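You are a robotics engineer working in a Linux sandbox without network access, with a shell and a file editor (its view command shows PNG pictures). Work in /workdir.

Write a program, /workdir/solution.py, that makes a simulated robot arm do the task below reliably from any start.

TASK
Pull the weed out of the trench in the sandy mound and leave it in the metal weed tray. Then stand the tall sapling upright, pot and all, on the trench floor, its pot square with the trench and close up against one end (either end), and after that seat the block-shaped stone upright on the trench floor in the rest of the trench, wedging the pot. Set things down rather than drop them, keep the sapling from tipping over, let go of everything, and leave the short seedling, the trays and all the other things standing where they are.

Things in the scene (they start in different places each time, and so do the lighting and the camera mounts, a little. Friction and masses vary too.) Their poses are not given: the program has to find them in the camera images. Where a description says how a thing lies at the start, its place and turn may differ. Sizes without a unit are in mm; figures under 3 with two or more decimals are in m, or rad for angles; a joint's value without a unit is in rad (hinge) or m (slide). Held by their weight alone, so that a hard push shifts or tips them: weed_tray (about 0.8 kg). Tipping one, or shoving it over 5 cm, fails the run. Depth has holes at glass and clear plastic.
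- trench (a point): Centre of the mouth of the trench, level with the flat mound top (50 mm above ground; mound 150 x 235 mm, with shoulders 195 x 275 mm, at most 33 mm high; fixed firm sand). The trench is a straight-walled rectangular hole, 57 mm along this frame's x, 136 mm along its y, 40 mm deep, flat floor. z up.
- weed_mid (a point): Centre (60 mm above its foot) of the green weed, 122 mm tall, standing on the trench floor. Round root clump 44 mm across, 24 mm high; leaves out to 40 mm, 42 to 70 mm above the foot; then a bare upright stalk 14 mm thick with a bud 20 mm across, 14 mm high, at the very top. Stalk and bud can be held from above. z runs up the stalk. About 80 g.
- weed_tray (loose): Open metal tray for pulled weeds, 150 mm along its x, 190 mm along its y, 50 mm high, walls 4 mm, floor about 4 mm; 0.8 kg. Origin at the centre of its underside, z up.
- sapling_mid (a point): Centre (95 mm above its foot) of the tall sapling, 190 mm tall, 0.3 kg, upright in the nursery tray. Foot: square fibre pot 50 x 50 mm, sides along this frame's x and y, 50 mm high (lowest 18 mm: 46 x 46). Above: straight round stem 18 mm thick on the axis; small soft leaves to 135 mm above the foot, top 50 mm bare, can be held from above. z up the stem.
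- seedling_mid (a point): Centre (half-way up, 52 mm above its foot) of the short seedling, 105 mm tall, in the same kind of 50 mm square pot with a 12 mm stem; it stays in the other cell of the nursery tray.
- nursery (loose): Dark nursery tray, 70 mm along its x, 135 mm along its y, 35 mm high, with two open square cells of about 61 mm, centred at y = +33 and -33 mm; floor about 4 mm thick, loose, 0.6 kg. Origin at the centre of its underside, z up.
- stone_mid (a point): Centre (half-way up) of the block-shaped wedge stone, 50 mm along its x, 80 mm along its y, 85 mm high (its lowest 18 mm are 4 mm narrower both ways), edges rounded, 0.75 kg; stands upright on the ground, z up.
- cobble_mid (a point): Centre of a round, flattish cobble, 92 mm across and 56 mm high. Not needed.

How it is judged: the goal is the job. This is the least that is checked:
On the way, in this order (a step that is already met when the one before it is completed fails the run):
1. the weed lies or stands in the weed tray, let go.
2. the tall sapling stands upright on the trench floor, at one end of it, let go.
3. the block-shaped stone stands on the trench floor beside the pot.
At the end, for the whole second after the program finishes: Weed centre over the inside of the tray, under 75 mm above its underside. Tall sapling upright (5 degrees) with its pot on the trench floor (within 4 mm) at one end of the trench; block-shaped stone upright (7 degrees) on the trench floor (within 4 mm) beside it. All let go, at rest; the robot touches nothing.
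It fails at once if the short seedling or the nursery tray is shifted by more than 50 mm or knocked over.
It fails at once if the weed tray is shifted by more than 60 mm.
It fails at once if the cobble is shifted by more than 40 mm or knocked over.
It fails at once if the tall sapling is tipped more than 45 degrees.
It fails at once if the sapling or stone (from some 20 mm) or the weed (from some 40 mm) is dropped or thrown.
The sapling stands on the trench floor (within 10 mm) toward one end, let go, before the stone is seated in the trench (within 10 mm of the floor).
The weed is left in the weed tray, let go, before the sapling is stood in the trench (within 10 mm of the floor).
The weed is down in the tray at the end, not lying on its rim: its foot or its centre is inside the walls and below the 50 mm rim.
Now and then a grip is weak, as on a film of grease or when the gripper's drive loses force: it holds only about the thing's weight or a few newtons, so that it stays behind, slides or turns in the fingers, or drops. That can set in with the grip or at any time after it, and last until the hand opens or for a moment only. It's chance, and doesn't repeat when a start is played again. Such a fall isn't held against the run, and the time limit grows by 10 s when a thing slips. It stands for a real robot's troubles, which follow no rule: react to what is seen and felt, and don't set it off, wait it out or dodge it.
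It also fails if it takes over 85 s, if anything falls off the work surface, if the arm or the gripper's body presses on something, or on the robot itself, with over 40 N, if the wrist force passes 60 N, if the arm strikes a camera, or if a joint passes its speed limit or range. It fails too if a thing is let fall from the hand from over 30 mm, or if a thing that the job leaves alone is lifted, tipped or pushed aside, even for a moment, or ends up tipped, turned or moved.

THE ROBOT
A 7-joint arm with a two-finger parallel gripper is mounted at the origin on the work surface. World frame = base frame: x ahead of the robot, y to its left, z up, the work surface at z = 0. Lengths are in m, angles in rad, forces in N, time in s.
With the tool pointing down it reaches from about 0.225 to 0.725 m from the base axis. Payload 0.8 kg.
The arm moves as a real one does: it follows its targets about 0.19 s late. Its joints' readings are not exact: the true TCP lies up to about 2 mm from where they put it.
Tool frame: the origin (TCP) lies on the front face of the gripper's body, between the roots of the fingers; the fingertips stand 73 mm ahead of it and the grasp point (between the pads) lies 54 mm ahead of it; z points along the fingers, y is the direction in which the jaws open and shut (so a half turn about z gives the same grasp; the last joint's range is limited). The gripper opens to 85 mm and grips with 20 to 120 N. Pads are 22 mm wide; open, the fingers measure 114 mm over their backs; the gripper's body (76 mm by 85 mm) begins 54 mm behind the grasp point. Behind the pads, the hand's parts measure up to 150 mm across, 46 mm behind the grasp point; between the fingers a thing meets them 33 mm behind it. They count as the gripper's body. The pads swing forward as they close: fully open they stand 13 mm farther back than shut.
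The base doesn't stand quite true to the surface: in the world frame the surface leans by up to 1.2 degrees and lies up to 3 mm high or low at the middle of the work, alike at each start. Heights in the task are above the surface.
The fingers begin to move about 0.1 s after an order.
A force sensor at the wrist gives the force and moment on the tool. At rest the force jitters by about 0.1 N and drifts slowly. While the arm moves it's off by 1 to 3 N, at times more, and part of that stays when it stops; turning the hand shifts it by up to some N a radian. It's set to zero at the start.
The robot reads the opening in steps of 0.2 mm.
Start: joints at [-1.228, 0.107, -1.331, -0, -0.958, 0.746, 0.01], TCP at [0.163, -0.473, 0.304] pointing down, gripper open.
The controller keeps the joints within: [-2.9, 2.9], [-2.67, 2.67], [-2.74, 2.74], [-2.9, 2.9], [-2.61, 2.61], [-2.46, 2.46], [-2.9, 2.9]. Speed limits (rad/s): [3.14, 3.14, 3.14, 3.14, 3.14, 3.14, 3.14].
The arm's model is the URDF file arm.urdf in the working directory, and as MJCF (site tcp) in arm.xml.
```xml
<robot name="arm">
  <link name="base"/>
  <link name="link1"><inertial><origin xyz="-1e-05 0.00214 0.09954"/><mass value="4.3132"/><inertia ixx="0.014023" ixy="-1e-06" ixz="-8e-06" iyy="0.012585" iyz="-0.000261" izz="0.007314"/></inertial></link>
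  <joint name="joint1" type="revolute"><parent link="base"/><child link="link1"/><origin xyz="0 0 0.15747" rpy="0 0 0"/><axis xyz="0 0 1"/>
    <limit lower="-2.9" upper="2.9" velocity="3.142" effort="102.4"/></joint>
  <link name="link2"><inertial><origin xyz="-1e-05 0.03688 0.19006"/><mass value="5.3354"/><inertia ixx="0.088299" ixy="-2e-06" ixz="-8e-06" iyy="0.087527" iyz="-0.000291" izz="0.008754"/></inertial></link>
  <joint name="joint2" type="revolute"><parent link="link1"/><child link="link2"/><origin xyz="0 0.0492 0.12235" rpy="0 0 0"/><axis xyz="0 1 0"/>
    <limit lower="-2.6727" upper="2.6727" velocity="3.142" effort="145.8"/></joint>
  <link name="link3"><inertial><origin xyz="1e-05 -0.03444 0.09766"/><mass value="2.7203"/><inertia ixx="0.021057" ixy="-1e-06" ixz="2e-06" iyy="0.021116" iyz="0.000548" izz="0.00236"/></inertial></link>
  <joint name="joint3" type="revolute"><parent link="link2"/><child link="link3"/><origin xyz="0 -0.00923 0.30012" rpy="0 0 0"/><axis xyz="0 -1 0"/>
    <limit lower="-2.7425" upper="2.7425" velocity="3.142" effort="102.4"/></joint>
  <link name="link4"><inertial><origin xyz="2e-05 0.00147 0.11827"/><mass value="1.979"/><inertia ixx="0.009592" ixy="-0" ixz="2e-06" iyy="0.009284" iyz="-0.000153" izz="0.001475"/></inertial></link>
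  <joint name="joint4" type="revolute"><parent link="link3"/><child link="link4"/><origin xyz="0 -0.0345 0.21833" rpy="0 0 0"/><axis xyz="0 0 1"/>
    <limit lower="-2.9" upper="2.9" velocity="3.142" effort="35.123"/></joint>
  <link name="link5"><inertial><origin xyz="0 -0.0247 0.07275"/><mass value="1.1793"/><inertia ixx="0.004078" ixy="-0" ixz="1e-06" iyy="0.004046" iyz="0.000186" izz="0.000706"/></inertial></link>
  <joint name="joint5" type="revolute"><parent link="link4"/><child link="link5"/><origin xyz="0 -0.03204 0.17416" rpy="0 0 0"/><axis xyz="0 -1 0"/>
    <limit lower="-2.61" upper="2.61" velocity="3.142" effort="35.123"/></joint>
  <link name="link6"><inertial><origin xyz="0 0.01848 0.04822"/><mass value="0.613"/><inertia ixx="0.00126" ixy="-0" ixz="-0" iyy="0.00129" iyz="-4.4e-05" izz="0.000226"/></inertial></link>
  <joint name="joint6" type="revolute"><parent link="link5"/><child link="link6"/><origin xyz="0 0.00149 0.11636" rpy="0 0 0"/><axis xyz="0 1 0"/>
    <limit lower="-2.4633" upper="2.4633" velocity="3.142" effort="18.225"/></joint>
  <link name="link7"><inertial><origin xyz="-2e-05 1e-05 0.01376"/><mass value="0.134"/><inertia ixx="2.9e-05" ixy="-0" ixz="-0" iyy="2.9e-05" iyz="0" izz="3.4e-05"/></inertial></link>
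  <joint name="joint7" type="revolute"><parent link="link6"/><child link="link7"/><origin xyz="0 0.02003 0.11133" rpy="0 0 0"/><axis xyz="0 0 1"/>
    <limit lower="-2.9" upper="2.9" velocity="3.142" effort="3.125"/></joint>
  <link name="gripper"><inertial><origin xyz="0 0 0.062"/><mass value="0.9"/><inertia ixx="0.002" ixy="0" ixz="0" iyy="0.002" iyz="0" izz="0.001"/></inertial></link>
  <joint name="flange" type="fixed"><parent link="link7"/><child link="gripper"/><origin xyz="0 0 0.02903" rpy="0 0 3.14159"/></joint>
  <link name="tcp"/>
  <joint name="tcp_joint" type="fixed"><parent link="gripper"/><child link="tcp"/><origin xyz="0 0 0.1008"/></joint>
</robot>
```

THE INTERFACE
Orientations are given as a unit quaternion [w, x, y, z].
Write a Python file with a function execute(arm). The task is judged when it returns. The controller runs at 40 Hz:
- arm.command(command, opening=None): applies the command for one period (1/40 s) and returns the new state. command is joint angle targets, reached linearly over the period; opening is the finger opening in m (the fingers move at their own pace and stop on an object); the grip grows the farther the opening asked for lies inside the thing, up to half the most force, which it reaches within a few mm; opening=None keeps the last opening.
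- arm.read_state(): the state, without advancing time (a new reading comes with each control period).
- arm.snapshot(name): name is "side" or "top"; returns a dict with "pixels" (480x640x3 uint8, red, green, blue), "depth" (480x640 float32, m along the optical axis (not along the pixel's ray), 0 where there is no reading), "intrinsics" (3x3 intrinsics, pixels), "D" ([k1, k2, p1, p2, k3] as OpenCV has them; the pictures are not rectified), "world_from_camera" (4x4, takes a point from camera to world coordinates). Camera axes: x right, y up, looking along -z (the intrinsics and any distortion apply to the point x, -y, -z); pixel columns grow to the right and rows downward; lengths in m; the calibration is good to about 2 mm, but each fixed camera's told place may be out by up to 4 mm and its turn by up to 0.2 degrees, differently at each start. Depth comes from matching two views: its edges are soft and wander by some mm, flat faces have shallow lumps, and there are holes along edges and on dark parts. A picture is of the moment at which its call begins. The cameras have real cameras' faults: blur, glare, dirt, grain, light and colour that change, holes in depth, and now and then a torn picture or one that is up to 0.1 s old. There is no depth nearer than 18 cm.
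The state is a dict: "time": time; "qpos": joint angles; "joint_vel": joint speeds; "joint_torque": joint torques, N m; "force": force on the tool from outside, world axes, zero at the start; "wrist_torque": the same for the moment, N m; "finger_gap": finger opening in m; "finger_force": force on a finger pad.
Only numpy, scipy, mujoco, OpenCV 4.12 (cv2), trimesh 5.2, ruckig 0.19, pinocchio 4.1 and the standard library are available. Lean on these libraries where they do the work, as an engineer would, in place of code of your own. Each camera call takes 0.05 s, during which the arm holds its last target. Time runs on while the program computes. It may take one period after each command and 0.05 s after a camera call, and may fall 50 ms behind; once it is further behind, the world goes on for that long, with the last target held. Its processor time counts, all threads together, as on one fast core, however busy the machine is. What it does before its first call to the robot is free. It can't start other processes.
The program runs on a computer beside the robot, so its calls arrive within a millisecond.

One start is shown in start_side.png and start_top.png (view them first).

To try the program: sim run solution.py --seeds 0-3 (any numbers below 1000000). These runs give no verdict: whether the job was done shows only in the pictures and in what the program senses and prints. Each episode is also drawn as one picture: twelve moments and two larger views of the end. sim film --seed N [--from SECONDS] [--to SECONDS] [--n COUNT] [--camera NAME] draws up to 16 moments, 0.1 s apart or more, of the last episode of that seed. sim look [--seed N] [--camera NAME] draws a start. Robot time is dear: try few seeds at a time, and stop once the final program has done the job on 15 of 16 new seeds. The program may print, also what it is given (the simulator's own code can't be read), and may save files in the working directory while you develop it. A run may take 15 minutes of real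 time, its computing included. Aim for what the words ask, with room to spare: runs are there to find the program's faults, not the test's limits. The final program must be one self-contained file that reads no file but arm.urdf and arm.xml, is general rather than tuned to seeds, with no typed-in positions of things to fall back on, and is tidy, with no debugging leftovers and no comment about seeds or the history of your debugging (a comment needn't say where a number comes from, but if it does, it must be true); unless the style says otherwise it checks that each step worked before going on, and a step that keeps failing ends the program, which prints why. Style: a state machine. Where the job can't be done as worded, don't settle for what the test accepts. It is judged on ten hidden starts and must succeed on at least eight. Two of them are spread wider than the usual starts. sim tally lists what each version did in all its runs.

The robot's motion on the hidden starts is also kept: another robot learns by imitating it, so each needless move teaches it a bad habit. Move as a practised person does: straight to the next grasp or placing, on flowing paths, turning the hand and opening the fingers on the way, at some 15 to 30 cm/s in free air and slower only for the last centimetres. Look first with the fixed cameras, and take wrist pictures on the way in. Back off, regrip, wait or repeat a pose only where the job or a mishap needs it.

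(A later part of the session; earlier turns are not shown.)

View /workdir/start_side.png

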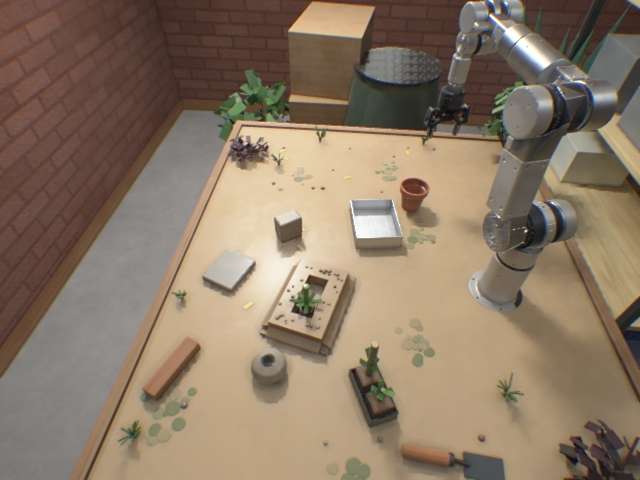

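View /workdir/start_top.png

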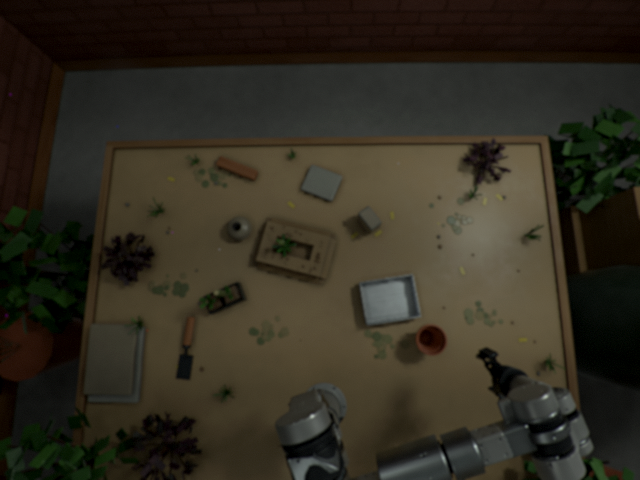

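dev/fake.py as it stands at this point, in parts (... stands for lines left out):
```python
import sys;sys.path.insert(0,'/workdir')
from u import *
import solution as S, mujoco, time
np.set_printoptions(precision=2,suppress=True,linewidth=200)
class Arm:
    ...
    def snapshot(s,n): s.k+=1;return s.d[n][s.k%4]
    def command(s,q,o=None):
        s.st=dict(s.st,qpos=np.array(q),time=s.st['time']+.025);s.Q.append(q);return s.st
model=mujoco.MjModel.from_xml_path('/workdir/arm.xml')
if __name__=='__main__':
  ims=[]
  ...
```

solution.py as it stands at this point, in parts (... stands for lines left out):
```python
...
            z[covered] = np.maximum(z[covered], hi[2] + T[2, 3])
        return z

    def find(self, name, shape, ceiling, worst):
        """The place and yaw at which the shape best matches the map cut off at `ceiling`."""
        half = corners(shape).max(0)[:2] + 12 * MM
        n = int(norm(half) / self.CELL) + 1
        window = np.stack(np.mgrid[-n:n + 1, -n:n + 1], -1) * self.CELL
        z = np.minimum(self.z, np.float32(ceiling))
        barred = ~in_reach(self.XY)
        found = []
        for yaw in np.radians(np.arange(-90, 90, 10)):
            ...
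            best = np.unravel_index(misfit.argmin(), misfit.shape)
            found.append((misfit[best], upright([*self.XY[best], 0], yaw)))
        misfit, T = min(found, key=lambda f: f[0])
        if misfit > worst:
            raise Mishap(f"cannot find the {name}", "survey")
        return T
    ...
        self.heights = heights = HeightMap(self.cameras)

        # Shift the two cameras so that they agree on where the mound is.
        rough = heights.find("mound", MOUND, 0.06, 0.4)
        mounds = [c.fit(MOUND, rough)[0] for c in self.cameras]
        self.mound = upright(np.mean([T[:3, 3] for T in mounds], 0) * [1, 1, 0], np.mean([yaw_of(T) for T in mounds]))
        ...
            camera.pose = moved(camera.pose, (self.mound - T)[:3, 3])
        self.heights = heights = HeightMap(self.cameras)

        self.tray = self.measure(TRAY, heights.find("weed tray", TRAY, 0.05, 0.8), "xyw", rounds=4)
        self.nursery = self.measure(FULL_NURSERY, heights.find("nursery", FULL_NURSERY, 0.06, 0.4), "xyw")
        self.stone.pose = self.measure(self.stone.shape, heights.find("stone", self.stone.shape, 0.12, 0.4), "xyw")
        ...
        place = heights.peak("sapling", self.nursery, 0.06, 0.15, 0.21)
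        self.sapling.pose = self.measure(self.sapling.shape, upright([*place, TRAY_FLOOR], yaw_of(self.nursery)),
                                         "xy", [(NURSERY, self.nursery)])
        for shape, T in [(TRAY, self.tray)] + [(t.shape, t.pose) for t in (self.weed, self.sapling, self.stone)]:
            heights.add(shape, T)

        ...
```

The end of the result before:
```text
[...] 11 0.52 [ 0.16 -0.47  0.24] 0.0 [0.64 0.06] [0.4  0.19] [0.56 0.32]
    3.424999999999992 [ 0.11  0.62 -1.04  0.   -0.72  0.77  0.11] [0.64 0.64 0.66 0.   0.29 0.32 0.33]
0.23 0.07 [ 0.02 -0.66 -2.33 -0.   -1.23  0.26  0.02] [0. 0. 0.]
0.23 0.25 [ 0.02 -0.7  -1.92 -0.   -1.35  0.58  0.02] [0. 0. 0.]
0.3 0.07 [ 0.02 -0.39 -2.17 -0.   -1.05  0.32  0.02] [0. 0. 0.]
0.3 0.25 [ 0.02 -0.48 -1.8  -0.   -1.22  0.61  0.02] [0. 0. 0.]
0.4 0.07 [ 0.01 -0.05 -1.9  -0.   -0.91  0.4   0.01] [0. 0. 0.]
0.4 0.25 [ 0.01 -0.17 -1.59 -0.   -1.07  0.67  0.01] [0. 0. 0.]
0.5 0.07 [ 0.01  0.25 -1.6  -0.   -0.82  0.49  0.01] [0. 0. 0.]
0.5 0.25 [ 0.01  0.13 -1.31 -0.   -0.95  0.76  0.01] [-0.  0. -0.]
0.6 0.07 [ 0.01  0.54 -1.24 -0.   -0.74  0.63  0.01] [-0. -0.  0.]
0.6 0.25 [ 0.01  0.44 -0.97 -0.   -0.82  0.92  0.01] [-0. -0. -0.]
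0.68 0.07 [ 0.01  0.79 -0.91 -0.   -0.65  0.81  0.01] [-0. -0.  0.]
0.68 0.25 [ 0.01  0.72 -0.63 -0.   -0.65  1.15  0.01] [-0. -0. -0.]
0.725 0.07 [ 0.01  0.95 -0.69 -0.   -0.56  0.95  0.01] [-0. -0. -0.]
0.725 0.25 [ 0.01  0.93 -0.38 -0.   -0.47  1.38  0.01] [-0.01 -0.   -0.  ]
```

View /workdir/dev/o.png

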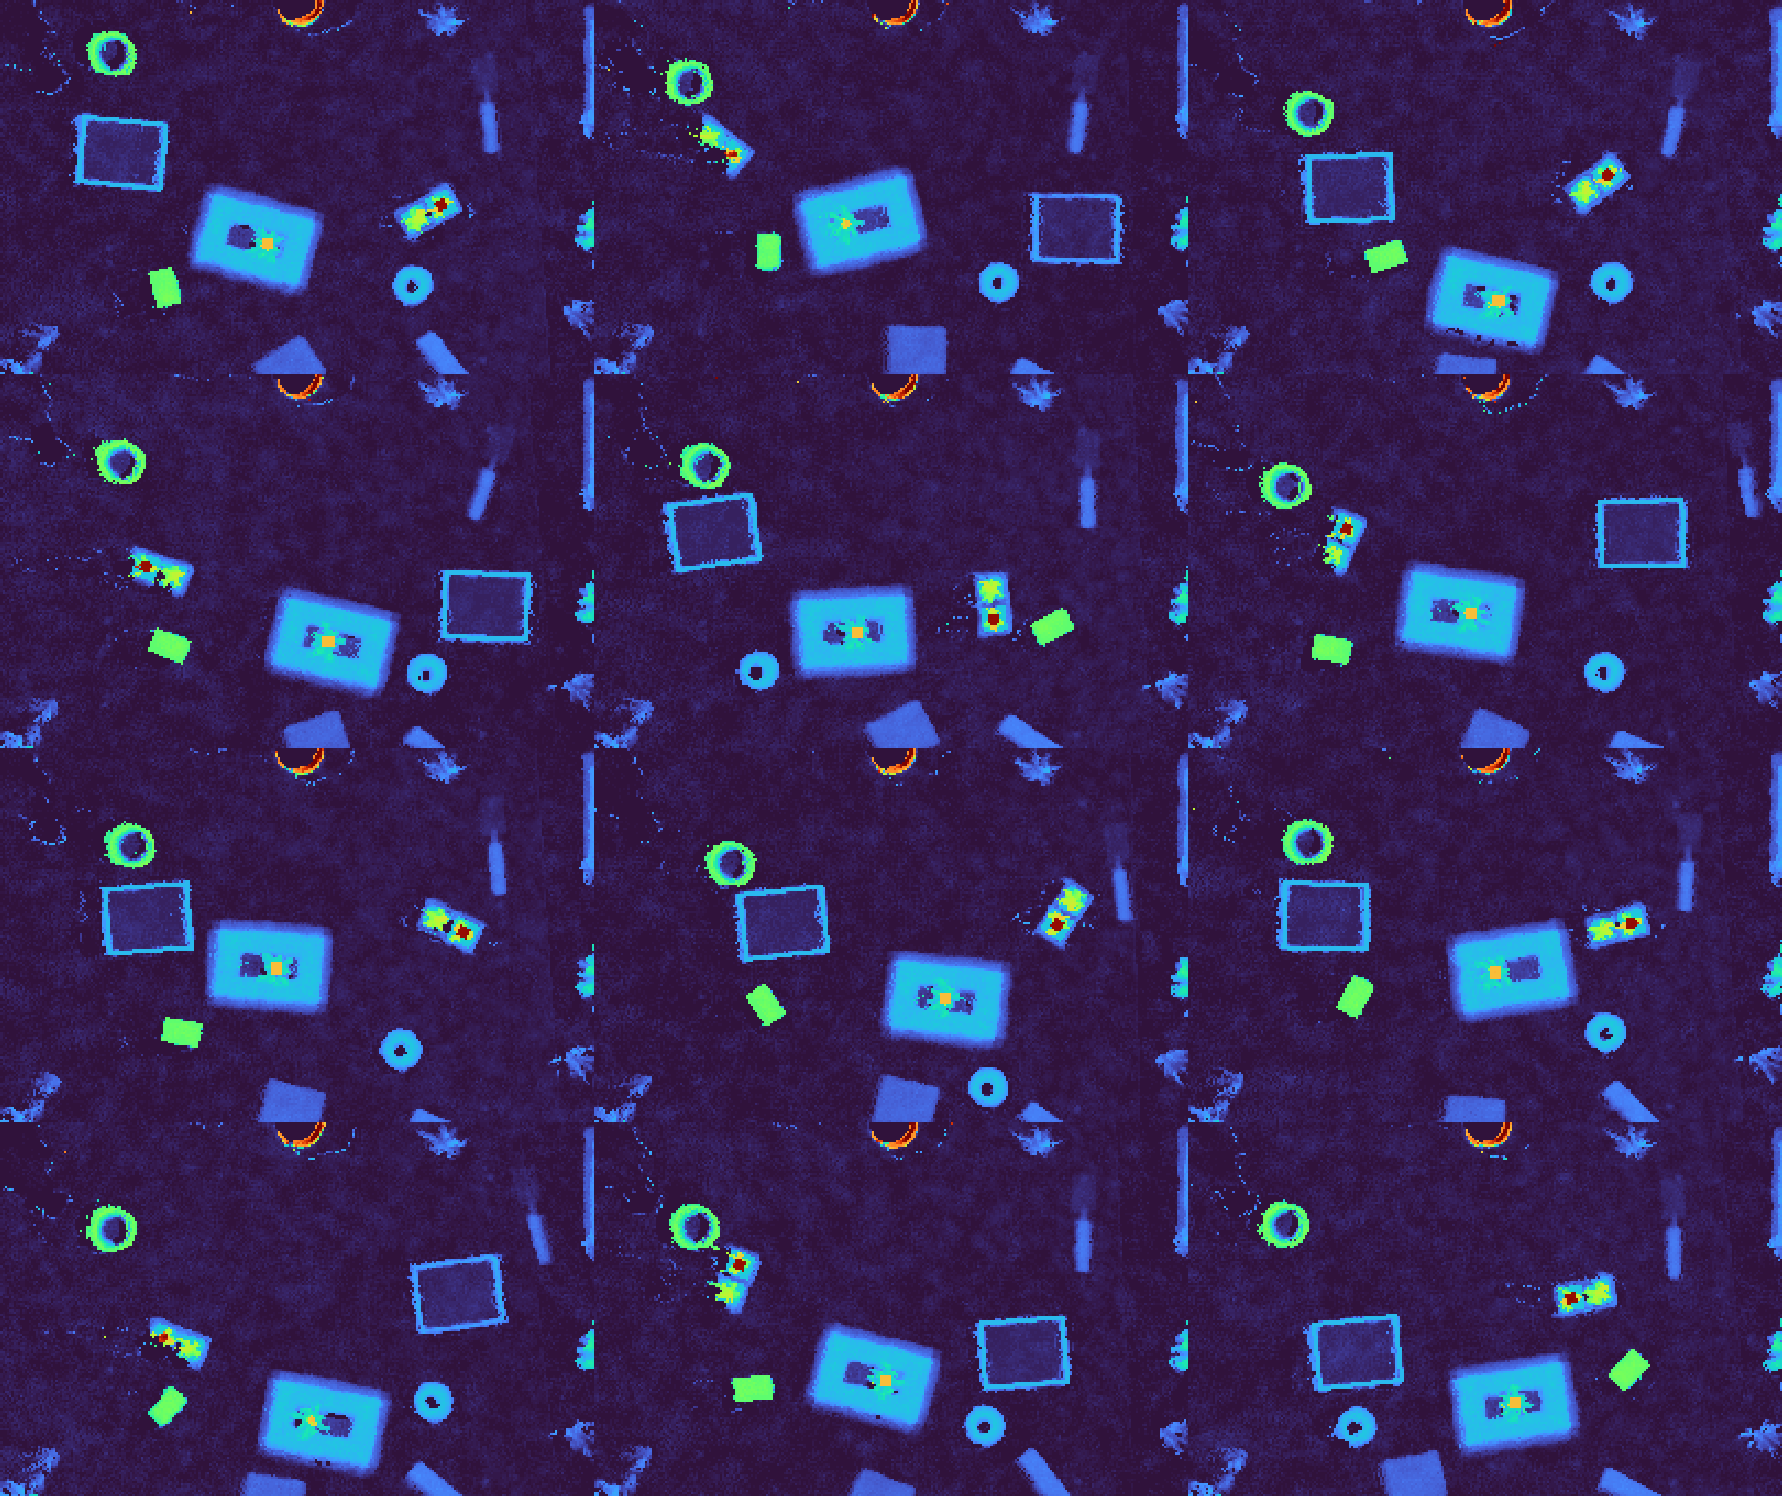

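```bash
cd /workdir; python - <<'E'
s=open('solution.py').read()
s=s.replace('''    def find(self, name, shape, ceiling, worst):
        """The place and yaw at which the shape best matches the map cut off at `ceiling`."""''','''    def find(self, name, shape, where, ceiling, worst):
        """The pose, among the cells `where`, at which the shape best matches the map cut off at `ceiling`."""''')
s=s.replace("barred = ~in_reach(self.XY)","barred = ~(in_reach(self.XY) & where)")
a=s.index("    def peak(");b=s.index("    def add(")
s=s[:a]+'''    def stem(self, name, where, height):
        """The place, among the cells `where`, of the thickest thing that rises above `height`."""
        tall = cv2.GaussianBlur(((self.z > height) & in_reach(self.XY) & where).astype(np.float32), (0, 0), 2)
        if tall.max() < 0.06:
            raise Mishap(f"cannot find the {name}", "survey")
        return self.XY[np.unravel_index(tall.argmax(), tall.shape)]

'''+s[b:]
s=s.replace('heights.find("mound", MOUND, 0.06, 0.4)','heights.find("mound", MOUND, True, 0.06, 0.4)')
a=s.index("        self.tray = self.measure(");b=s.index("        for shape, T in [(TRAY")
s=s[:a]+'''        elsewhere = ~heights.near(self.mound, 0.12)
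        weed = upright([*heights.stem("weed", heights.near(self.mound, 0.07), 0.1), TRENCH_FLOOR])
        self.weed.pose = self.measure(self.weed.shape, weed, "xy", [(MOUND, self.mound)])
        sapling = upright([*heights.stem("sapling", elsewhere, 0.15), TRAY_FLOOR])
        nursery = heights.find("nursery", FULL_NURSERY, heights.near(sapling, 0.05), 0.06, 0.5)
        self.nursery = self.measure(FULL_NURSERY, nursery, "xyw")
        self.sapling.pose = self.measure(self.sapling.shape, frame(sapling[:3, 3], self.nursery[:3, :3]), "xy",
                                         [(NURSERY, self.nursery)])
        elsewhere &= ~heights.near(self.nursery, 0.06)
        self.tray = self.measure(TRAY, heights.find("weed tray", TRAY, elsewhere, 0.05, 0.8), "xyw", rounds=4)
        stone = heights.find("stone", self.stone.shape, elsewhere, 0.12, 0.4)
        self.stone.pose = self.measure(self.stone.shape, stone, "xyw")
'''+s[b:]
s=s.replace('''        return self.XY[np.unravel''','''        #DBG print(name,tall.max())
        return self.XY[np.unravel''').replace('''        if misfit > worst''','''        #DBG print(name,misfit)
        if misfit > worst''')
open('dev/sdbg.py','w').write(s.replace('#DBG print(name,','print(name,end=" ");print(end=" ",*["%.2f"%').replace('tall.max())\n        return','tall.max()])\n        return').replace('"%misfit)','"%misfit])'))
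open('solution.py','w').write(''.join(l for l in s.splitlines(1) if '#DBG' not in l))
E
export OMP_NUM_THREADS=1 OPENBLAS_NUM_THREADS=1; sed 's/import solution as S/import sdbg as S/' dev/fake.py > dev/fake2.py; python dev/fake2.py | grep mound
mkdir -p logs; cat > dev/rec.py <<'E'
import sys,pickle,numpy as np
sys.path.insert(0,'/workdir')
import solution as S
np.set_printoptions(precision=1,suppress=True,linewidth=200)
class Rec:
    def __init__(s,arm): s.a=arm;s.L=[];s.shots=[];s.job=None
    def read_state(s): return s.a.read_state()
    def snapshot(s,n):
        t=s.a.read_state();d=s.a.snapshot(n);s.shots.append((n,t,d));return d
    def command(s,q,o=None):
        st=s.a.command(q,o);f=sys._getframe()
        while f.f_back and f.f_back.f_code.co_name!='run': f=f.f_back
        s.L.append((np.array(q),o,st,f.f_code.co_name));return st
def execute(arm,patch=None):
    r=Rec(arm);job=S.Job(r,S.mujoco.MjModel.from_xml_path('/workdir/arm.xml'))
    if patch: patch(job)
    try: job.run()
    finally:
        k='%04d'%(int(r.shots[0][2]['world_from_camera'][0,3]*1e6)%10000);print('log',k)
        pickle.dump(dict(L=r.L,shots=r.shots,ground=job.hand.ground,mound=job.mound),open(f'/workdir/logs/{k}.pkl','wb'))
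E
time sim run dev/rec.py --seeds 0-1
```

```text
mound 0.13 weed 0.38 sapling 0.50 nursery 0.08 weed tray 0.51 stone 0.12 0 0.52 [ 0.16 -0.47  0.24] 0.0 [ 0.55 -0.07] [0.46 0.32] [ 0.65 -0.3 ]
mound 0.12 weed 0.42 sapling 0.34 nursery 0.26 weed tray 0.28 stone 0.06 1 0.52 [ 0.16 -0.47  0.24] 0.0 [ 0.51 -0.11] [ 0.35 -0.36] [ 0.57 -0.28]
mound 0.13 weed 0.51 sapling 0.50 nursery 0.07 weed tray 0.38 stone 0.11 2 0.52 [ 0.16 -0.47  0.23] 0.0 [0.68 0.03] [0.39 0.28] [ 0.58 -0.23]
mound 0.12 weed 0.43 sapling 0.47 nursery 0.20 weed tray 0.36 stone 0.12 3 0.53 [ 0.16 -0.47  0.24] 0.0 [0.6  0.07] [ 0.43 -0.35] [ 0.61 -0.29]
mound 0.13 weed 0.35 sapling 0.42 nursery 0.08 weed tray 0.40 stone 0.11 4 0.51 [ 0.16 -0.47  0.23] 0.0 [ 0.58 -0.08] [0.55 0.23] [0.57 0.36]
mound 0.12 weed 0.40 sapling 0.32 nursery 0.23 weed tray 0.31 stone 0.11 5 0.54 [ 0.16 -0.47  0.24] 0.0 [ 0.54 -0.03] [ 0.35 -0.32] [ 0.62 -0.35]
mound 0.13 weed 0.46 sapling 0.41 nursery 0.13 weed tray 0.53 stone 0.11 6 0.52 [ 0.16 -0.47  0.24] 0.0 [ 0.5  -0.05] [0.41 0.37] [ 0.64 -0.27]
mound 0.12 weed 0.46 sapling 0.46 nursery 0.09 weed tray 0.50 stone 0.12 7 0.53 [ 0.16 -0.47  0.24] 0.0 [0.56 0.12] [0.4  0.37] [ 0.58 -0.29]
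mound 0.11 weed 0.44 sapling 0.43 nursery 0.10 weed tray 0.44 stone 0.10 8 0.51 [ 0.16 -0.47  0.24] 0.0 [0.51 0.02] [0.39 0.33] [ 0.56 -0.3 ]
mound 0.12 weed 0.41 sapling 0.43 nursery 0.22 weed tray 0.40 stone 0.11 9 0.51 [ 0.16 -0.47  0.24] 0.0 [0.67 0.03] [ 0.49 -0.31] [ 0.64 -0.3 ]
mound 0.14 weed 0.41 sapling 0.42 nursery 0.19 weed tray 0.52 stone 0.12 10 0.50 [ 0.16 -0.47  0.24] 0.0 [ 0.58 -0.01] [ 0.32 -0.35] [ 0.6  -0.32]
mound 0.12 weed 0.45 sapling 0.46 nursery 0.10 weed tray 0.53 stone 0.09 11 0.49 [ 0.16 -0.47  0.24] 0.0 [0.64 0.06] [0.4  0.19] [0.56 0.32]
seed 0: ran (26.58 s, 0.66 s of it while the program computed)
  peaks (forces smoothed over 0.04 s; joint_speed as a share of its limit): {'wrist_N': 8.31, 'joint_speed': 0.43}
  printed:
    weed down -0.6273415092473977 [0. 0. 0.] [0.2 0.3 6.4] 7.4583
    sapling [-0.4 -0.5  0.9] 0.9647495361781077
    sapling down 1.1361110659328377 [1.6 6.2 0. ] [-1.2 -2.   5. ] 17.1333
    stone [-1.5  3.8  1.1] 0.9074446680080482
    stone down 3.427912991059587 [0. 0. 0.] [-0.9  0.6  4.3] 23.9833
    weed [-111.9 -341.4    5.5] -35.16751277813051 0.8163265306122449
    sapling [ 0.2 42.   9.9] -1.4362059867796237 0.9444444444444444
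    stone [  0.5 -16.3  12.8] -1.7288015708673923 0.8616504854368932
    Job done in 25.2 s
    log 3632
seed 1: ran (26.92 s, 0.67 s of it while the program computed)
  peaks (forces smoothed over 0.04 s; joint_speed as a share of its limit): {'wrist_N': 9.59, 'joint_speed': 0.59}
  printed:
    weed down -1.2279805552716099 [0. 0. 0.] [-0.  -0.2  6. ] 7.8167
    sapling [0.5 1.7 2.4] 0.9658886894075404
    sapling down 1.4709615218890804 [-1.3  5.5  0. ] [ 0.5 -2.2  4.8] 17.1917
    stone [-2.2 -2.6  2.3] 0.9470046082949308
    stone down 1.8573356020924885 [0. 0. 0.] [-1.3 -0.   5.3] 24.3167
    weed [132.4 476.   15.8] 26.388619831430503 0.5423728813559322
    sapling [ 1.3 42.6 10.3] 1.3657061646466653 0.9767981438515081
    stone [  0.9 -14.1  13. ] -178.97060927977202 0.7896174863387978
    Job done in 25.5 s
    log 9991
seed 0 drawn, picture: /workdir/pics/film_15_0.png
seed 1 drawn, picture: /workdir/pics/film_15_1.png
2 run

real	0m21.726s
user	0m0.019s
sys	0m0.004s
```

View /workdir/pics/film_15_1.png

```bash
cd /workdir; cat > dev/lg.py <<'E'
import sys;sys.path.insert(0,'/workdir')
import pickle,numpy as np,solution as S,mujoco
np.set_printoptions(precision=1,suppress=True,linewidth=200,floatmode='fixed')
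d=pickle.load(open(f'/workdir/logs/{sys.argv[1]}.pkl','rb'));t0,t1,k=float(sys.argv[2]),float(sys.argv[3]),int(sys.argv[4])
class A:
    def read_state(s): return d['L'][0][2]
h=S.Hand(A(),mujoco.MjModel.from_xml_path('/workdir/arm.xml'));h.ground=d['ground'];M=np.linalg.inv(d['mound'])
last=None
for i,(q,o,s,n) in enumerate(d['L']):
    if t0<=s['time']<=t1 and (i%k==0 or n!=last):
        print('%.2f %-9s'%(s['time'],n),(M@h.pose_at(q))[:3,3]*1e3,(M@h.pose_at(s['qpos']))[:3,3]*1e3,'F',M[:3,:3]@s['force'],'M',M[:3,:3]@s['wrist_torque']*100,'gap %.1f ff %.0f'%(s['finger_gap']*1e3,s['finger_force']))
    last=n
E
python dev/lg.py 3632 0 30 1000;python dev/lg.py 3632 14.4 17.8 2; python dev/lg.py 3632 21.8 25 2
```

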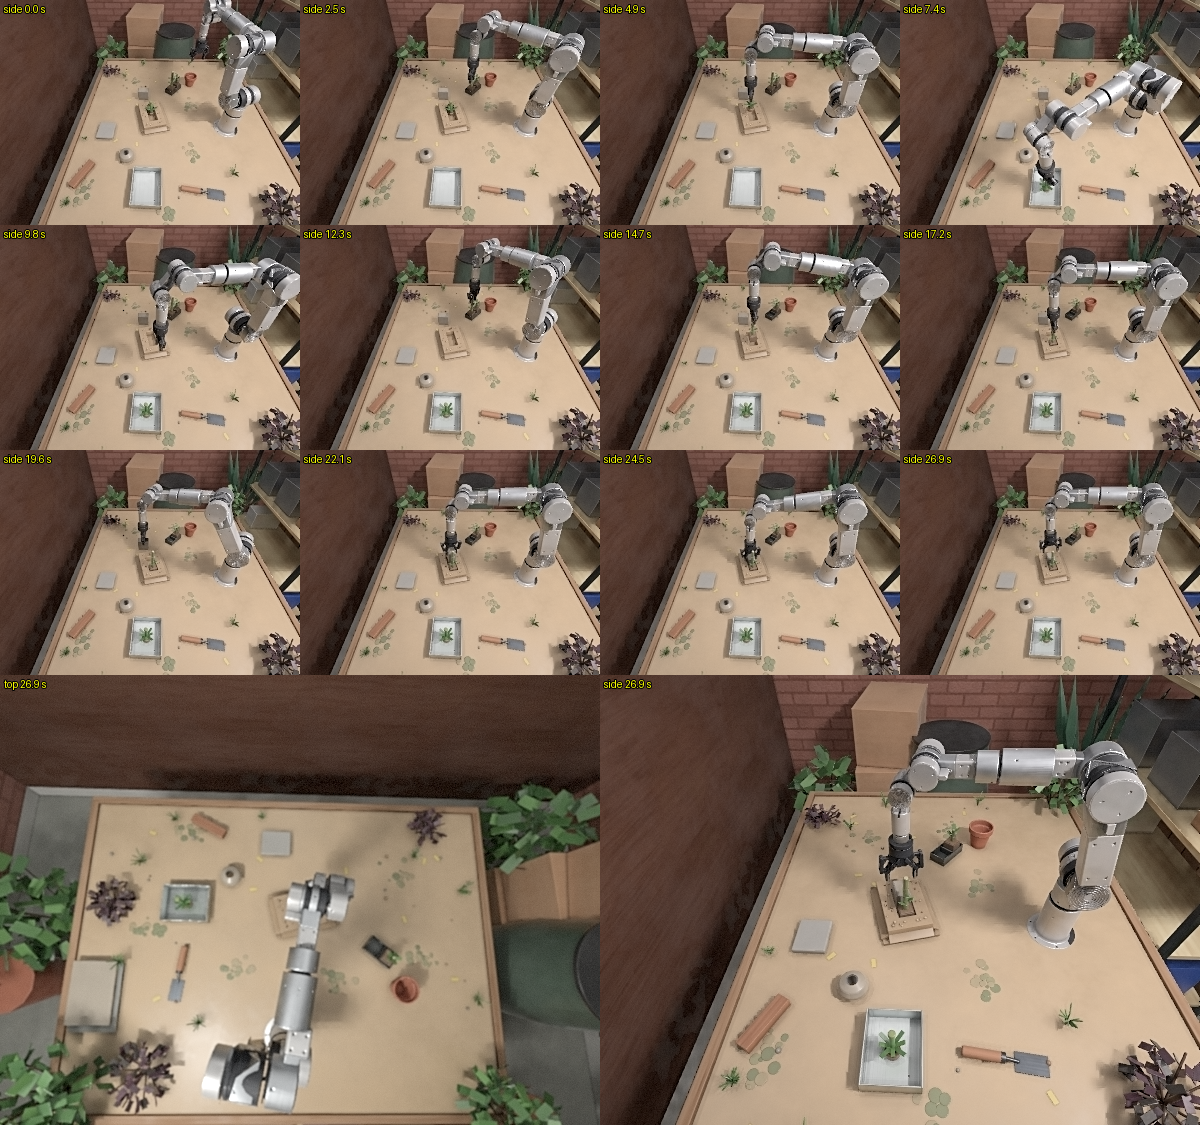

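```text
0.98 reach     [-275.3 -455.1  237.1] [-275.6 -455.7  237.2] F [ 0.1 -0.2 -0.0] M [-1.2 -0.6 -0.8] gap 85.4 ff 0
3.93 close     [  2.3  29.0 116.0] [  2.0  28.6 119.2] F [-1.8 -0.5 -0.8] M [0.4 4.4 1.8] gap 50.1 ff 0
4.26 carry     [  2.3  29.0 116.7] [  2.9  28.9 117.0] F [-0.4 -0.9 -0.2] M [-1.4  0.2  0.7] gap 18.3 ff 58
6.58 set_down  [-112.6 -342.8  122.8] [-112.1 -340.0  133.8] F [-1.1 -0.4 -1.1] M [1.4 3.5 0.4] gap 18.0 ff 58
7.51 release   [-112.6 -342.9  110.2] [-112.2 -343.2  110.2] F [-0.5  0.2  1.9] M [4.9 0.8 0.3] gap 18.0 ff 59
7.71 reach     [-112.6 -342.9  110.9] [-112.6 -342.8  109.4] F [-0.8  0.7 -0.3] M [ 4.9  2.9 -0.1] gap 35.1 ff 0
11.61 close     [-183.5  389.0  169.0] [-183.6  388.7  172.4] F [-1.5 -1.5 -0.2] M [-2.0  4.3  1.9] gap 48.0 ff 0
11.93 carry     [-183.5  389.0  169.7] [-182.9  389.0  169.9] F [-0.1 -1.1 -2.3] M [-0.9 -3.2  1.6] gap 16.6 ff 58
14.68 line_up   [  0.2  39.1 229.9] [ -1.5  41.5 237.6] F [-1.4 -0.6 -3.9] M [-3.5  2.8  0.9] gap 16.6 ff 59
15.23 set_down  [  0.2  39.1 229.9] [  0.2  39.4 230.1] F [-1.1 -0.9 -3.1] M [0.3 3.0 0.6] gap 16.6 ff 59
17.18 release   [  0.7  43.9 176.2] [  0.8  44.0 176.2] F [-2.3 -3.3  3.2] M [-83.3  29.3   6.3] gap 16.6 ff 60
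17.38 reach     [  0.7  43.9 176.9] [  1.0  46.0 175.2] F [-1.5 -1.0 -0.5] M [-2.0  8.1  0.6] gap 33.7 ff 0
19.73 close     [ 158.9 -171.3   66.0] [ 159.0 -170.9   69.8] F [-1.3 -0.9  0.0] M [-0.7  3.5  0.9] gap 80.0 ff 0
20.06 carry     [ 158.9 -171.3   66.7] [ 160.1 -172.0   67.8] F [ 0.3  0.4 -4.1] M [ 18.3 -14.7   2.3] gap 49.4 ff 66
21.73 line_up   [ -0.3 -24.5 131.6] [  0.3 -25.5 141.0] F [-0.7 -1.4 -7.5] M [-4.0  2.0  1.3] gap 49.1 ff 71
22.26 set_down  [ -0.3 -24.5 131.6] [ -0.1 -24.6 131.9] F [-0.8 -2.0 -6.6] M [-6.2  1.3  1.7] gap 49.1 ff 71
24.03 release   [  2.5 -27.8  79.9] [  2.5 -27.7  79.8] F [-2.2 -1.7 -0.6] M [-18.0  36.6  -3.6] gap 49.1 ff 72
24.23 withdraw  [  2.5 -27.8  80.6] [  4.4 -27.8  80.6] F [-0.9 -2.1  0.5] M [-6.6  6.4  2.8] gap 65.8 ff 0
14.43 carry     [ -0.9  41.3 240.6] [ -9.4  56.4 261.3] F [-1.0 -1.3 -4.3] M [-12.3   0.2   0.6] gap 16.6 ff 59
14.48 carry     [ -0.3  40.1 237.1] [ -6.5  51.1 255.8] F [-1.1 -1.1 -2.9] M [-10.8  -0.6   1.4] gap 16.6 ff 59
14.53 carry     [  0.1  39.4 234.0] [ -4.2  47.3 250.6] F [-0.5 -0.8 -3.1] M [-7.6 -4.0  1.8] gap 16.6 ff 59
14.58 carry     [  0.2  39.2 231.7] [ -2.8  44.6 245.6] F [-0.4 -0.7 -4.3] M [-5.8 -3.2  0.2] gap 16.6 ff 59
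14.63 carry     [  0.2  39.1 230.5] [ -2.0  42.7 241.3] F [-0.9 -1.1 -4.0] M [-4.6  1.5  1.8] gap 16.6 ff 59
14.68 line_up   [  0.2  39.1 229.9] [ -1.5  41.5 237.6] F [-1.4 -0.6 -3.9] M [-3.5  2.8  0.9] gap 16.6 ff 59
14.73 line_up   [  0.2  39.1 229.9] [ -1.0  40.9 234.8] F [-1.1 -0.8 -3.6] M [-2.2  1.9  1.1] gap 16.6 ff 59
14.78 line_up   [  0.2  39.1 229.9] [ -0.7  40.5 233.0] F [-1.0 -0.4 -3.4] M [0.4 0.8 0.1] gap 16.6 ff 59
14.83 line_up   [  0.2  39.1 229.9] [ -0.4  40.3 231.9] F [-1.3 -0.7 -3.6] M [-0.3  1.9  1.1] gap 16.6 ff 59
14.88 line_up   [  0.2  39.1 229.9] [ -0.2  40.1 231.4] F [-1.0 -0.8 -3.5] M [-0.8  2.3  1.5] gap 16.6 ff 59
14.93 line_up   [  0.2  39.1 229.9] [  0.1  40.0 231.1] F [-0.9 -0.6 -3.4] M [0.6 1.3 0.8] gap 16.6 ff 59
14.98 line_up   [  0.2  39.1 229.9] [  0.3  39.9 231.0] F [-1.2 -0.4 -3.4] M [0.4 1.5 0.9] gap 16.6 ff 59
15.03 line_up   [  0.2  39.1 229.9] [  0.3  39.8 230.8] F [-1.0 -0.6 -3.2] M [0.3 1.8 0.6] gap 16.6 ff 59
15.08 line_up   [  0.2  39.1 229.9] [  0.2  39.7 230.6] F [-1.4 -0.4 -3.1] M [0.2 2.8 0.5] gap 16.6 ff 59
15.23 set_down  [  0.2  39.1 229.9] [  0.2  39.4 230.1] F [-1.1 -0.9 -3.1] M [0.3 3.0 0.6] gap 16.6 ff 59
15.28 set_down  [  0.5  39.5 227.9] [  0.2  39.3 230.1] F [-1.1 -0.6 -3.1] M [-0.5  2.7  0.9] gap 16.6 ff 59
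15.33 set_down  [  0.5  39.6 225.9] [  0.2  39.3 230.0] F [-1.4 -0.6 -3.0] M [-0.8  4.7  1.3] gap 16.6 ff 59
15.38 set_down  [  0.5  39.7 223.9] [  0.5  39.4 229.6] F [-1.4 -1.1 -2.9] M [-1.4  4.7  1.1] gap 16.6 ff 59
15.43 set_down  [  0.5  39.7 221.9] [  0.9  39.5 228.6] F [-0.9 -0.6 -3.0] M [0.1 0.0 0.6] gap 16.6 ff 59
15.48 set_down  [  0.5  39.7 219.9] [  0.9  39.5 226.9] F [-1.5 -0.6 -2.7] M [0.6 0.5 1.5] gap 16.6 ff 59
15.53 set_down  [  0.5  39.7 217.9] [  0.6  39.4 224.9] F [-1.2 -0.9 -3.4] M [-1.1  2.1  0.7] gap 16.6 ff 59
15.58 set_down  [  0.5  39.7 215.9] [  0.3  39.4 222.7] F [-0.8 -0.9 -3.3] M [1.4 3.8 0.7] gap 16.6 ff 59
15.63 set_down  [  0.5  39.7 213.9] [  0.3  39.4 220.7] F [-0.7 -0.3 -3.4] M [0.8 3.0 0.4] gap 16.6 ff 59
15.68 set_down  [  0.5  39.7 211.9] [  0.4  39.4 218.8] F [-0.5 -0.1 -3.4] M [2.5 1.7 0.4] gap 16.6 ff 59
15.73 set_down  [  0.5  39.7 209.9] [  0.6  39.4 217.0] F [-0.4 -0.2 -3.0] M [ 0.6 -0.0  0.5] gap 16.6 ff 59
15.78 set_down  [  0.5  39.7 207.9] [  0.6  39.4 215.1] F [-0.9 -0.1 -3.4] M [0.1 3.1 1.0] gap 16.6 ff 59
15.83 set_down  [  0.5  39.7 205.9] [  0.6  39.5 213.2] F [-1.3 -0.4 -3.1] M [-0.2  3.7  0.8] gap 16.6 ff 59
15.88 set_down  [  0.5  39.7 203.9] [  0.5  39.4 211.1] F [-1.0 -0.1 -3.3] M [2.7 3.9 1.5] gap 16.6 ff 59
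15.93 set_down  [  0.5  39.7 201.9] [  0.5  39.3 209.1] F [-1.1 -0.1 -3.5] M [0.4 2.4 0.7] gap 16.6 ff 59
15.98 set_down  [  0.5  39.7 199.9] [  0.6  39.3 207.2] F [-1.1 -0.2 -3.3] M [0.8 3.3 1.1] gap 16.6 ff 59
16.03 set_down  [  0.5  39.7 197.9] [  0.6  39.3 205.2] F [-0.6 -0.5 -3.0] M [-0.3  2.4  1.0] gap 16.6 ff 59
16.08 set_down  [  0.5  39.7 195.9] [  0.6  39.4 203.2] F [-0.7 -0.3 -3.3] M [1.9 2.5 1.0] gap 16.6 ff 59
16.13 set_down  [  0.5  39.7 193.9] [  0.6  39.4 201.2] F [-1.2 -0.5 -3.4] M [0.8 3.0 1.4] gap 16.6 ff 59
16.18 set_down  [  0.5  39.7 191.9] [  0.6  39.3 199.2] F [-0.9 -0.8 -3.2] M [-0.4  1.6 -0.4] gap 16.6 ff 59
16.23 set_down  [  0.5  39.7 189.9] [  0.6  39.3 197.2] F [-1.1 -0.5 -3.1] M [1.2 2.7 1.1] gap 16.6 ff 59
16.28 set_down  [  0.5  39.7 187.9] [  0.6  39.5 195.2] F [-1.3 -0.6 -3.4] M [0.7 4.0 2.0] gap 16.6 ff 59
16.33 set_down  [  0.5  39.8 185.9] [  0.6  39.6 193.2] F [-1.3 -0.5 -2.9] M [0.9 3.9 1.1] gap 16.6 ff 59
16.38 set_down  [  0.5  40.2 184.2] [  0.6  39.6 191.2] F [-1.4 -0.8 -3.3] M [0.6 2.9 0.7] gap 16.6 ff 59
16.43 set_down  [  0.5  40.7 182.7] [  0.6  39.6 189.3] F [-1.2 -1.2 -3.2] M [-0.3  1.5  0.4] gap 16.6 ff 59
16.48 set_down  [  0.5  41.1 181.5] [  0.5  39.7 187.3] F [-0.7 -0.4 -3.6] M [0.0 1.5 0.4] gap 16.6 ff 59
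16.53 set_down  [  0.5  41.6 180.4] [  0.5  40.0 185.5] F [-1.2 -0.4 -3.2] M [-0.7  2.3  0.8] gap 16.6 ff 59
16.58 set_down  [  0.5  42.1 179.5] [  0.4  40.4 183.9] F [-1.2 -0.5 -3.5] M [0.9 2.2 0.5] gap 16.6 ff 59
16.63 set_down  [  0.5  42.6 178.7] [  0.4  40.9 182.5] F [-1.3 -0.3 -3.5] M [1.5 3.9 1.1] gap 16.6 ff 59
16.68 set_down  [  0.5  43.1 178.0] [  0.5  41.3 181.4] F [-1.6 -0.5 -3.4] M [-0.8  3.2  0.6] gap 16.6 ff 59
16.73 set_down  [  0.5  43.6 177.4] [  0.5  41.8 180.4] F [-1.2 -0.1 -3.2] M [0.8 2.9 1.2] gap 16.6 ff 59
16.78 set_down  [  0.5  44.1 176.8] [  0.6  42.3 179.5] F [-1.2 -0.6 -3.6] M [-0.4  2.0  0.7] gap 16.6 ff 59
16.83 set_down  [  0.5  44.6 176.2] [  0.6  42.8 178.8] F [-1.0 -0.4 -3.4] M [0.8 1.9 0.6] gap 16.6 ff 59
16.88 set_down  [  0.5  45.1 175.6] [  0.6  43.0 178.1] F [-0.5 -1.3 -2.9] M [-23.2   1.2   2.3] gap 16.6 ff 59
16.93 set_down  [  0.5  45.5 175.0] [  0.5  43.1 177.5] F [-0.6 -2.0 -3.1] M [-33.0   2.4   3.2] gap 16.6 ff 59
16.98 set_down  [  0.5  45.8 174.4] [  0.5  43.3 176.9] F [-0.7 -2.2 -2.7] M [-49.1   2.5   5.0] gap 16.6 ff 59
17.03 set_down  [  0.5  45.9 173.8] [  0.6  43.5 176.2] F [-1.0 -2.6 -2.2] M [-56.8   2.7   6.2] gap 16.6 ff 59
17.08 set_down  [  0.5  46.0 173.2] [  0.6  43.7 176.2] F [-1.2 -2.7  0.3] M [-64.5  13.7   7.7] gap 16.6 ff 59
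17.13 set_down  [  0.5  46.0 172.6] [  0.7  43.9 176.2] F [-1.8 -3.1  1.8] M [-77.7  22.3   6.5] gap 16.6 ff 59
17.18 release   [  0.7  43.9 176.2] [  0.8  44.0 176.2] F [-2.3 -3.3  3.2] M [-83.3  29.3   6.3] gap 16.6 ff 60
17.23 release   [  0.7  43.9 176.2] [  1.0  44.1 176.2] F [-2.1 -3.7  3.6] M [-88.5  29.2   6.2] gap 16.6 ff 60
17.28 release   [  0.7  43.9 176.2] [  1.3  44.6 176.0] F [-1.5 -1.5  0.4] M [-16.1  11.6  -0.3] gap 19.0 ff 0
17.33 release   [  0.7  43.9 176.2] [  1.6  45.7 175.3] F [-0.4 -1.2 -0.6] M [-5.4 -1.7  1.0] gap 26.2 ff 0
17.38 reach     [  0.7  43.9 176.9] [  1.0  46.0 175.2] F [-1.5 -1.0 -0.5] M [-2.0  8.1  0.6] gap 33.7 ff 0
17.43 reach     [  0.7  43.9 178.5] [  1.9  45.6 175.8] F [-0.9 -0.9 -0.2] M [-1.2  0.8  1.1] gap 41.2 ff 0
17.48 reach     [  0.7  43.9 181.8] [  1.8  45.4 176.0] F [-0.7 -0.9 -0.3] M [-2.5  1.0  0.9] gap 48.4 ff 0
17.53 reach     [  0.7  43.9 185.8] [  0.6  45.8 175.6] F [-1.3 -0.2 -1.4] M [1.2 4.8 0.7] gap 55.9 ff 0
17.58 reach     [  0.7  43.9 190.7] [ -0.2  45.7 175.9] F [-1.3 -0.2 -1.5] M [1.5 3.8 0.9] gap 63.2 ff 0
17.63 reach     [  0.7  43.9 196.7] [ -0.5  45.0 178.1] F [-1.4 -0.2 -1.5] M [-1.8  4.7  1.0] gap 70.2 ff 0
17.68 reach     [  0.7  43.9 204.0] [ -0.1  44.9 182.1] F [-1.8 -0.2 -0.7] M [-0.3  2.8  0.9] gap 77.0 ff 0
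17.73 reach     [  0.7  43.9 213.0] [  0.3  45.0 187.3] F [-1.6 -0.2 -0.7] M [1.6 2.8 1.1] gap 79.8 ff 0
17.78 reach     [  0.7  43.9 223.7] [  0.5  44.9 193.4] F [-1.2 -0.4 -0.2] M [1.8 2.3 1.1] gap 80.0 ff 0
21.83 line_up   [ -0.3 -24.5 131.6] [ -0.4 -25.2 136.2] F [-0.7 -1.7 -6.6] M [-6.0  5.8  1.5] gap 49.1 ff 71
21.88 line_up   [ -0.3 -24.5 131.6] [  0.3 -25.1 134.9] F [-0.4 -2.2 -6.5] M [-6.7 -2.7  2.2] gap 49.1 ff 71
21.93 line_up   [ -0.3 -24.5 131.6] [  0.5 -25.0 134.1] F [-0.4 -2.1 -6.1] M [-6.5 -2.3  2.5] gap 49.1 ff 71
21.98 line_up   [ -0.3 -24.5 131.6] [  0.3 -24.9 133.5] F [-1.1 -2.1 -6.4] M [-7.2  1.7  2.3] gap 49.1 ff 71
22.03 line_up   [ -0.3 -24.5 131.6] [  0.0 -24.8 133.0] F [-1.0 -1.9 -6.3] M [-6.6  2.9  1.8] gap 49.1 ff 71
22.08 line_up   [ -0.3 -24.5 131.6] [ -0.0 -24.8 132.5] F [-0.7 -2.1 -6.4] M [-5.7  1.8  2.1] gap 49.1 ff 71
22.23 line_up   [ -0.3 -24.5 131.6] [ -0.1 -24.6 132.0] F [-1.0 -2.0 -6.5] M [-6.8  1.4  2.1] gap 49.1 ff 71
22.26 set_down  [ -0.3 -24.5 131.6] [ -0.1 -24.6 131.9] F [-0.8 -2.0 -6.6] M [-6.2  1.3  1.7] gap 49.1 ff 71
22.28 set_down  [  0.3 -25.3 130.6] [ -0.1 -24.5 131.9] F [-0.8 -2.0 -6.7] M [-6.6  0.9  2.2] gap 49.1 ff 71
22.33 set_down  [  1.5 -26.9 128.6] [ -0.1 -24.5 131.8] F [-0.7 -1.8 -6.6] M [-5.9  1.0  2.3] gap 49.1 ff 71
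22.38 set_down  [  2.0 -27.5 126.6] [ -0.0 -24.5 131.6] F [-1.1 -1.8 -6.2] M [-5.1  6.1  1.8] gap 49.1 ff 71
22.43 set_down  [  2.1 -27.7 124.6] [  0.6 -24.6 130.7] F [-0.8 -1.2 -5.9] M [-0.6  2.2  1.9] gap 49.1 ff 71
22.48 set_down  [  2.2 -27.7 122.6] [  1.4 -25.1 129.1] F [-0.8 -2.1 -6.3] M [-3.8 -1.6  2.4] gap 49.1 ff 71
22.53 set_down  [  2.2 -27.8 120.6] [  1.7 -26.0 127.3] F [-0.5 -2.1 -6.6] M [-8.5 -1.6  2.3] gap 49.1 ff 71
22.58 set_down  [  2.2 -27.8 118.6] [  1.8 -26.7 125.5] F [-1.0 -2.6 -6.4] M [-12.1   1.9   2.2] gap 49.1 ff 71
22.63 set_down  [  2.2 -27.8 116.6] [  1.9 -27.0 123.6] F [-1.0 -2.5 -6.6] M [-7.9  0.9  2.1] gap 49.1 ff 71
22.68 set_down  [  2.2 -27.8 114.6] [  2.0 -27.0 121.6] F [-0.7 -2.2 -6.6] M [-6.1 -0.6  2.0] gap 49.1 ff 71
22.73 set_down  [  2.2 -27.8 112.6] [  2.1 -27.2 119.7] F [-0.8 -2.0 -6.4] M [-7.3 -0.5  1.5] gap 49.1 ff 71
22.78 set_down  [  2.2 -27.8 110.6] [  2.1 -27.4 117.7] F [-0.6 -2.2 -6.8] M [-6.5  0.5  1.6] gap 49.1 ff 71
22.83 set_down  [  2.2 -27.8 108.6] [  2.1 -27.5 115.8] F [-0.7 -1.5 -6.5] M [-6.3  1.9  2.2] gap 49.1 ff 71
22.88 set_down  [  2.2 -27.8 106.6] [  2.1 -27.5 113.8] F [-0.7 -1.5 -6.5] M [-4.1  1.3  2.4] gap 49.1 ff 71
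22.93 set_down  [  2.2 -27.8 104.6] [  2.2 -27.5 111.8] F [-1.2 -1.6 -6.6] M [-6.2  0.4  2.0] gap 49.1 ff 71
22.98 set_down  [  2.2 -27.8 102.6] [  2.2 -27.6 109.9] F [-1.2 -2.4 -6.6] M [-7.9  0.9  2.7] gap 49.1 ff 71
23.03 set_down  [  2.2 -27.8 100.6] [  2.2 -27.6 107.9] F [-1.0 -2.4 -6.5] M [-8.8  0.4  2.9] gap 49.1 ff 71
23.08 set_down  [  2.2 -27.8  98.6] [  2.2 -27.6 105.9] F [-0.8 -2.3 -6.3] M [-7.8 -0.1  2.6] gap 49.1 ff 71
23.13 set_down  [  2.2 -27.8  96.6] [  2.2 -27.6 103.9] F [-0.5 -1.8 -6.5] M [-6.1 -0.0  1.9] gap 49.1 ff 71
23.18 set_down  [  2.2 -27.8  94.6] [  2.2 -27.6 101.9] F [-1.5 -1.9 -7.0] M [-6.3  1.9  1.9] gap 49.1 ff 71
23.23 set_down  [  2.2 -27.8  92.6] [  2.2 -27.6  99.9] F [-1.1 -1.8 -6.2] M [-5.7  2.0  2.0] gap 49.1 ff 71
23.28 set_down  [  2.2 -27.8  90.6] [  2.2 -27.6  97.9] F [-1.0 -2.3 -6.7] M [-6.7  1.2  2.9] gap 49.1 ff 71
23.33 set_down  [  2.2 -27.8  88.6] [  2.2 -27.6  95.9] F [-0.6 -1.9 -6.5] M [-6.6  0.2  1.9] gap 49.1 ff 71
23.38 set_down  [  2.2 -27.8  86.7] [  2.2 -27.6  93.9] F [-0.8 -2.2 -6.6] M [-7.2  1.5  1.8] gap 49.1 ff 71
23.43 set_down  [  2.2 -27.8  85.0] [  2.2 -27.6  91.9] F [-0.8 -1.9 -6.1] M [-6.8  1.3  2.4] gap 49.1 ff 71
23.48 set_down  [  2.2 -27.8  83.6] [  2.2 -27.6  89.9] F [-0.6 -1.7 -6.5] M [-5.4  0.8  2.0] gap 49.1 ff 71
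23.53 set_down  [  2.2 -27.8  82.5] [  2.2 -27.7  88.0] F [-0.6 -1.6 -7.0] M [-6.0 -0.2  1.9] gap 49.1 ff 71
23.58 set_down  [  2.2 -27.8  81.4] [  2.1 -27.7  86.3] F [-0.1 -2.1 -6.8] M [-8.3  0.4  2.1] gap 49.1 ff 71
23.63 set_down  [  2.2 -27.8  80.6] [  2.0 -27.7  84.8] F [-0.7 -2.2 -6.9] M [-7.7  1.6  2.2] gap 49.1 ff 71
23.68 set_down  [  2.2 -27.8  79.8] [  2.1 -27.7  83.5] F [-1.6 -2.3 -6.3] M [-6.8  2.7  2.5] gap 49.1 ff 71
23.73 set_down  [  2.2 -27.8  79.2] [  2.1 -27.7  82.4] F [-0.7 -2.4 -6.6] M [-7.9  0.0  2.8] gap 49.1 ff 71
23.78 set_down  [  2.2 -27.8  78.6] [  2.2 -27.7  81.5] F [-0.4 -1.9 -6.5] M [-7.0  0.4  2.6] gap 49.1 ff 71
23.83 set_down  [  2.2 -27.8  78.0] [  2.3 -27.8  80.7] F [-0.3 -2.0 -6.7] M [-6.4  0.0  2.0] gap 49.1 ff 71
23.88 set_down  [  2.2 -27.8  77.4] [  2.3 -27.8  79.9] F [-0.7 -2.1 -6.8] M [-7.9  0.6  2.3] gap 49.1 ff 71
23.93 set_down  [  2.2 -27.8  76.8] [  2.4 -27.8  79.9] F [-1.0 -2.3 -5.8] M [-13.4   9.1   2.0] gap 49.1 ff 72
23.98 set_down  [  2.2 -27.8  76.2] [  2.5 -27.8  79.9] F [-1.8 -1.7 -2.3] M [-9.9 28.1 -2.2] gap 49.1 ff 72
24.03 release   [  2.5 -27.8  79.9] [  2.5 -27.7  79.8] F [-2.2 -1.7 -0.6] M [-18.0  36.6  -3.6] gap 49.1 ff 72
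24.08 release   [  2.5 -27.8  79.9] [  2.5 -27.7  79.8] F [-2.2 -1.6 -0.0] M [-17.9  39.8  -4.1] gap 49.1 ff 72
24.13 release   [  2.5 -27.8  79.9] [  3.0 -27.8  79.5] F [-1.2 -2.0 -0.8] M [-6.1  5.5  1.7] gap 51.7 ff 0
24.18 release   [  2.5 -27.8  79.9] [  4.4 -27.8  79.8] F [ 0.2 -2.3 -0.1] M [-7.6 -5.1  2.4] gap 58.7 ff 0
24.23 withdraw  [  2.5 -27.8  80.6] [  4.4 -27.8  80.6] F [-0.9 -2.1  0.5] M [-6.6  6.4  2.8] gap 65.8 ff 0
24.28 withdraw  [  2.5 -27.8  82.1] [  4.9 -27.6  80.5] F [ 0.4 -1.7  0.3] M [-4.3 -4.3  2.4] gap 72.8 ff 0
24.33 withdraw  [  2.5 -27.8  85.3] [  3.8 -27.7  79.8] F [-0.7 -2.4  0.2] M [-4.9  3.1  2.3] gap 79.1 ff 0
24.38 withdraw  [  2.5 -27.8  89.1] [  2.9 -27.9  79.7] F [-0.6 -2.4 -0.2] M [-6.2  2.0  2.1] gap 80.0 ff 0
24.43 withdraw  [  2.5 -27.8  93.8] [  2.3 -27.8  80.6] F [-0.5 -2.4 -0.2] M [-5.3  1.6  2.3] gap 80.0 ff 0
24.48 withdraw  [  2.5 -27.8  99.5] [  1.5 -27.8  82.6] F [-1.3 -2.1 -0.9] M [-4.2  4.2  2.8] gap 80.0 ff 0
24.53 withdraw  [  2.5 -27.8 106.4] [  1.6 -27.9  86.1] F [-0.8 -2.4 -0.2] M [-4.5  2.6  2.3] gap 80.0 ff 0
24.58 withdraw  [  2.5 -27.8 114.8] [  2.0 -27.9  90.8] F [-0.5 -2.1  0.2] M [-5.2  0.8  2.1] gap 80.0 ff 0
24.63 withdraw  [  2.5 -27.8 122.8] [  2.3 -27.9  96.6] F [-0.9 -1.7 -0.5] M [-4.8  1.9  2.3] gap 80.0 ff 0
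24.68 withdraw  [  2.5 -27.8 129.3] [  2.4 -27.9 103.1] F [-1.4 -1.5 -0.2] M [-4.6  2.2  2.2] gap 80.0 ff 0
24.73 withdraw  [  2.5 -27.8 134.7] [  2.6 -28.0 110.5] F [-1.6 -2.6 -0.3] M [-6.1  2.9  2.2] gap 80.0 ff 0
24.78 withdraw  [  2.5 -27.8 139.2] [  3.2 -28.0 118.1] F [-1.4 -2.1  0.4] M [-4.8  1.7  1.9] gap 80.0 ff 0
24.83 withdraw  [  2.5 -27.8 142.8] [  3.8 -28.0 125.1] F [-0.4 -1.8 -0.1] M [-5.7  0.1  1.7] gap 80.0 ff 0
24.88 withdraw  [  2.5 -27.8 145.9] [  3.8 -28.0 131.1] F [-0.8 -1.7  0.4] M [-5.9  2.2  2.0] gap 80.0 ff 0
24.93 withdraw  [  2.5 -27.8 148.1] [  3.5 -28.1 135.8] F [-0.7 -1.6 -0.1] M [-4.7  1.0  2.1] gap 80.0 ff 0
24.98 withdraw  [  2.5 -27.8 149.3] [  3.2 -28.1 139.6] F [-0.6 -2.5  0.1] M [-5.9  0.4  2.3] gap 80.0 ff 0
```

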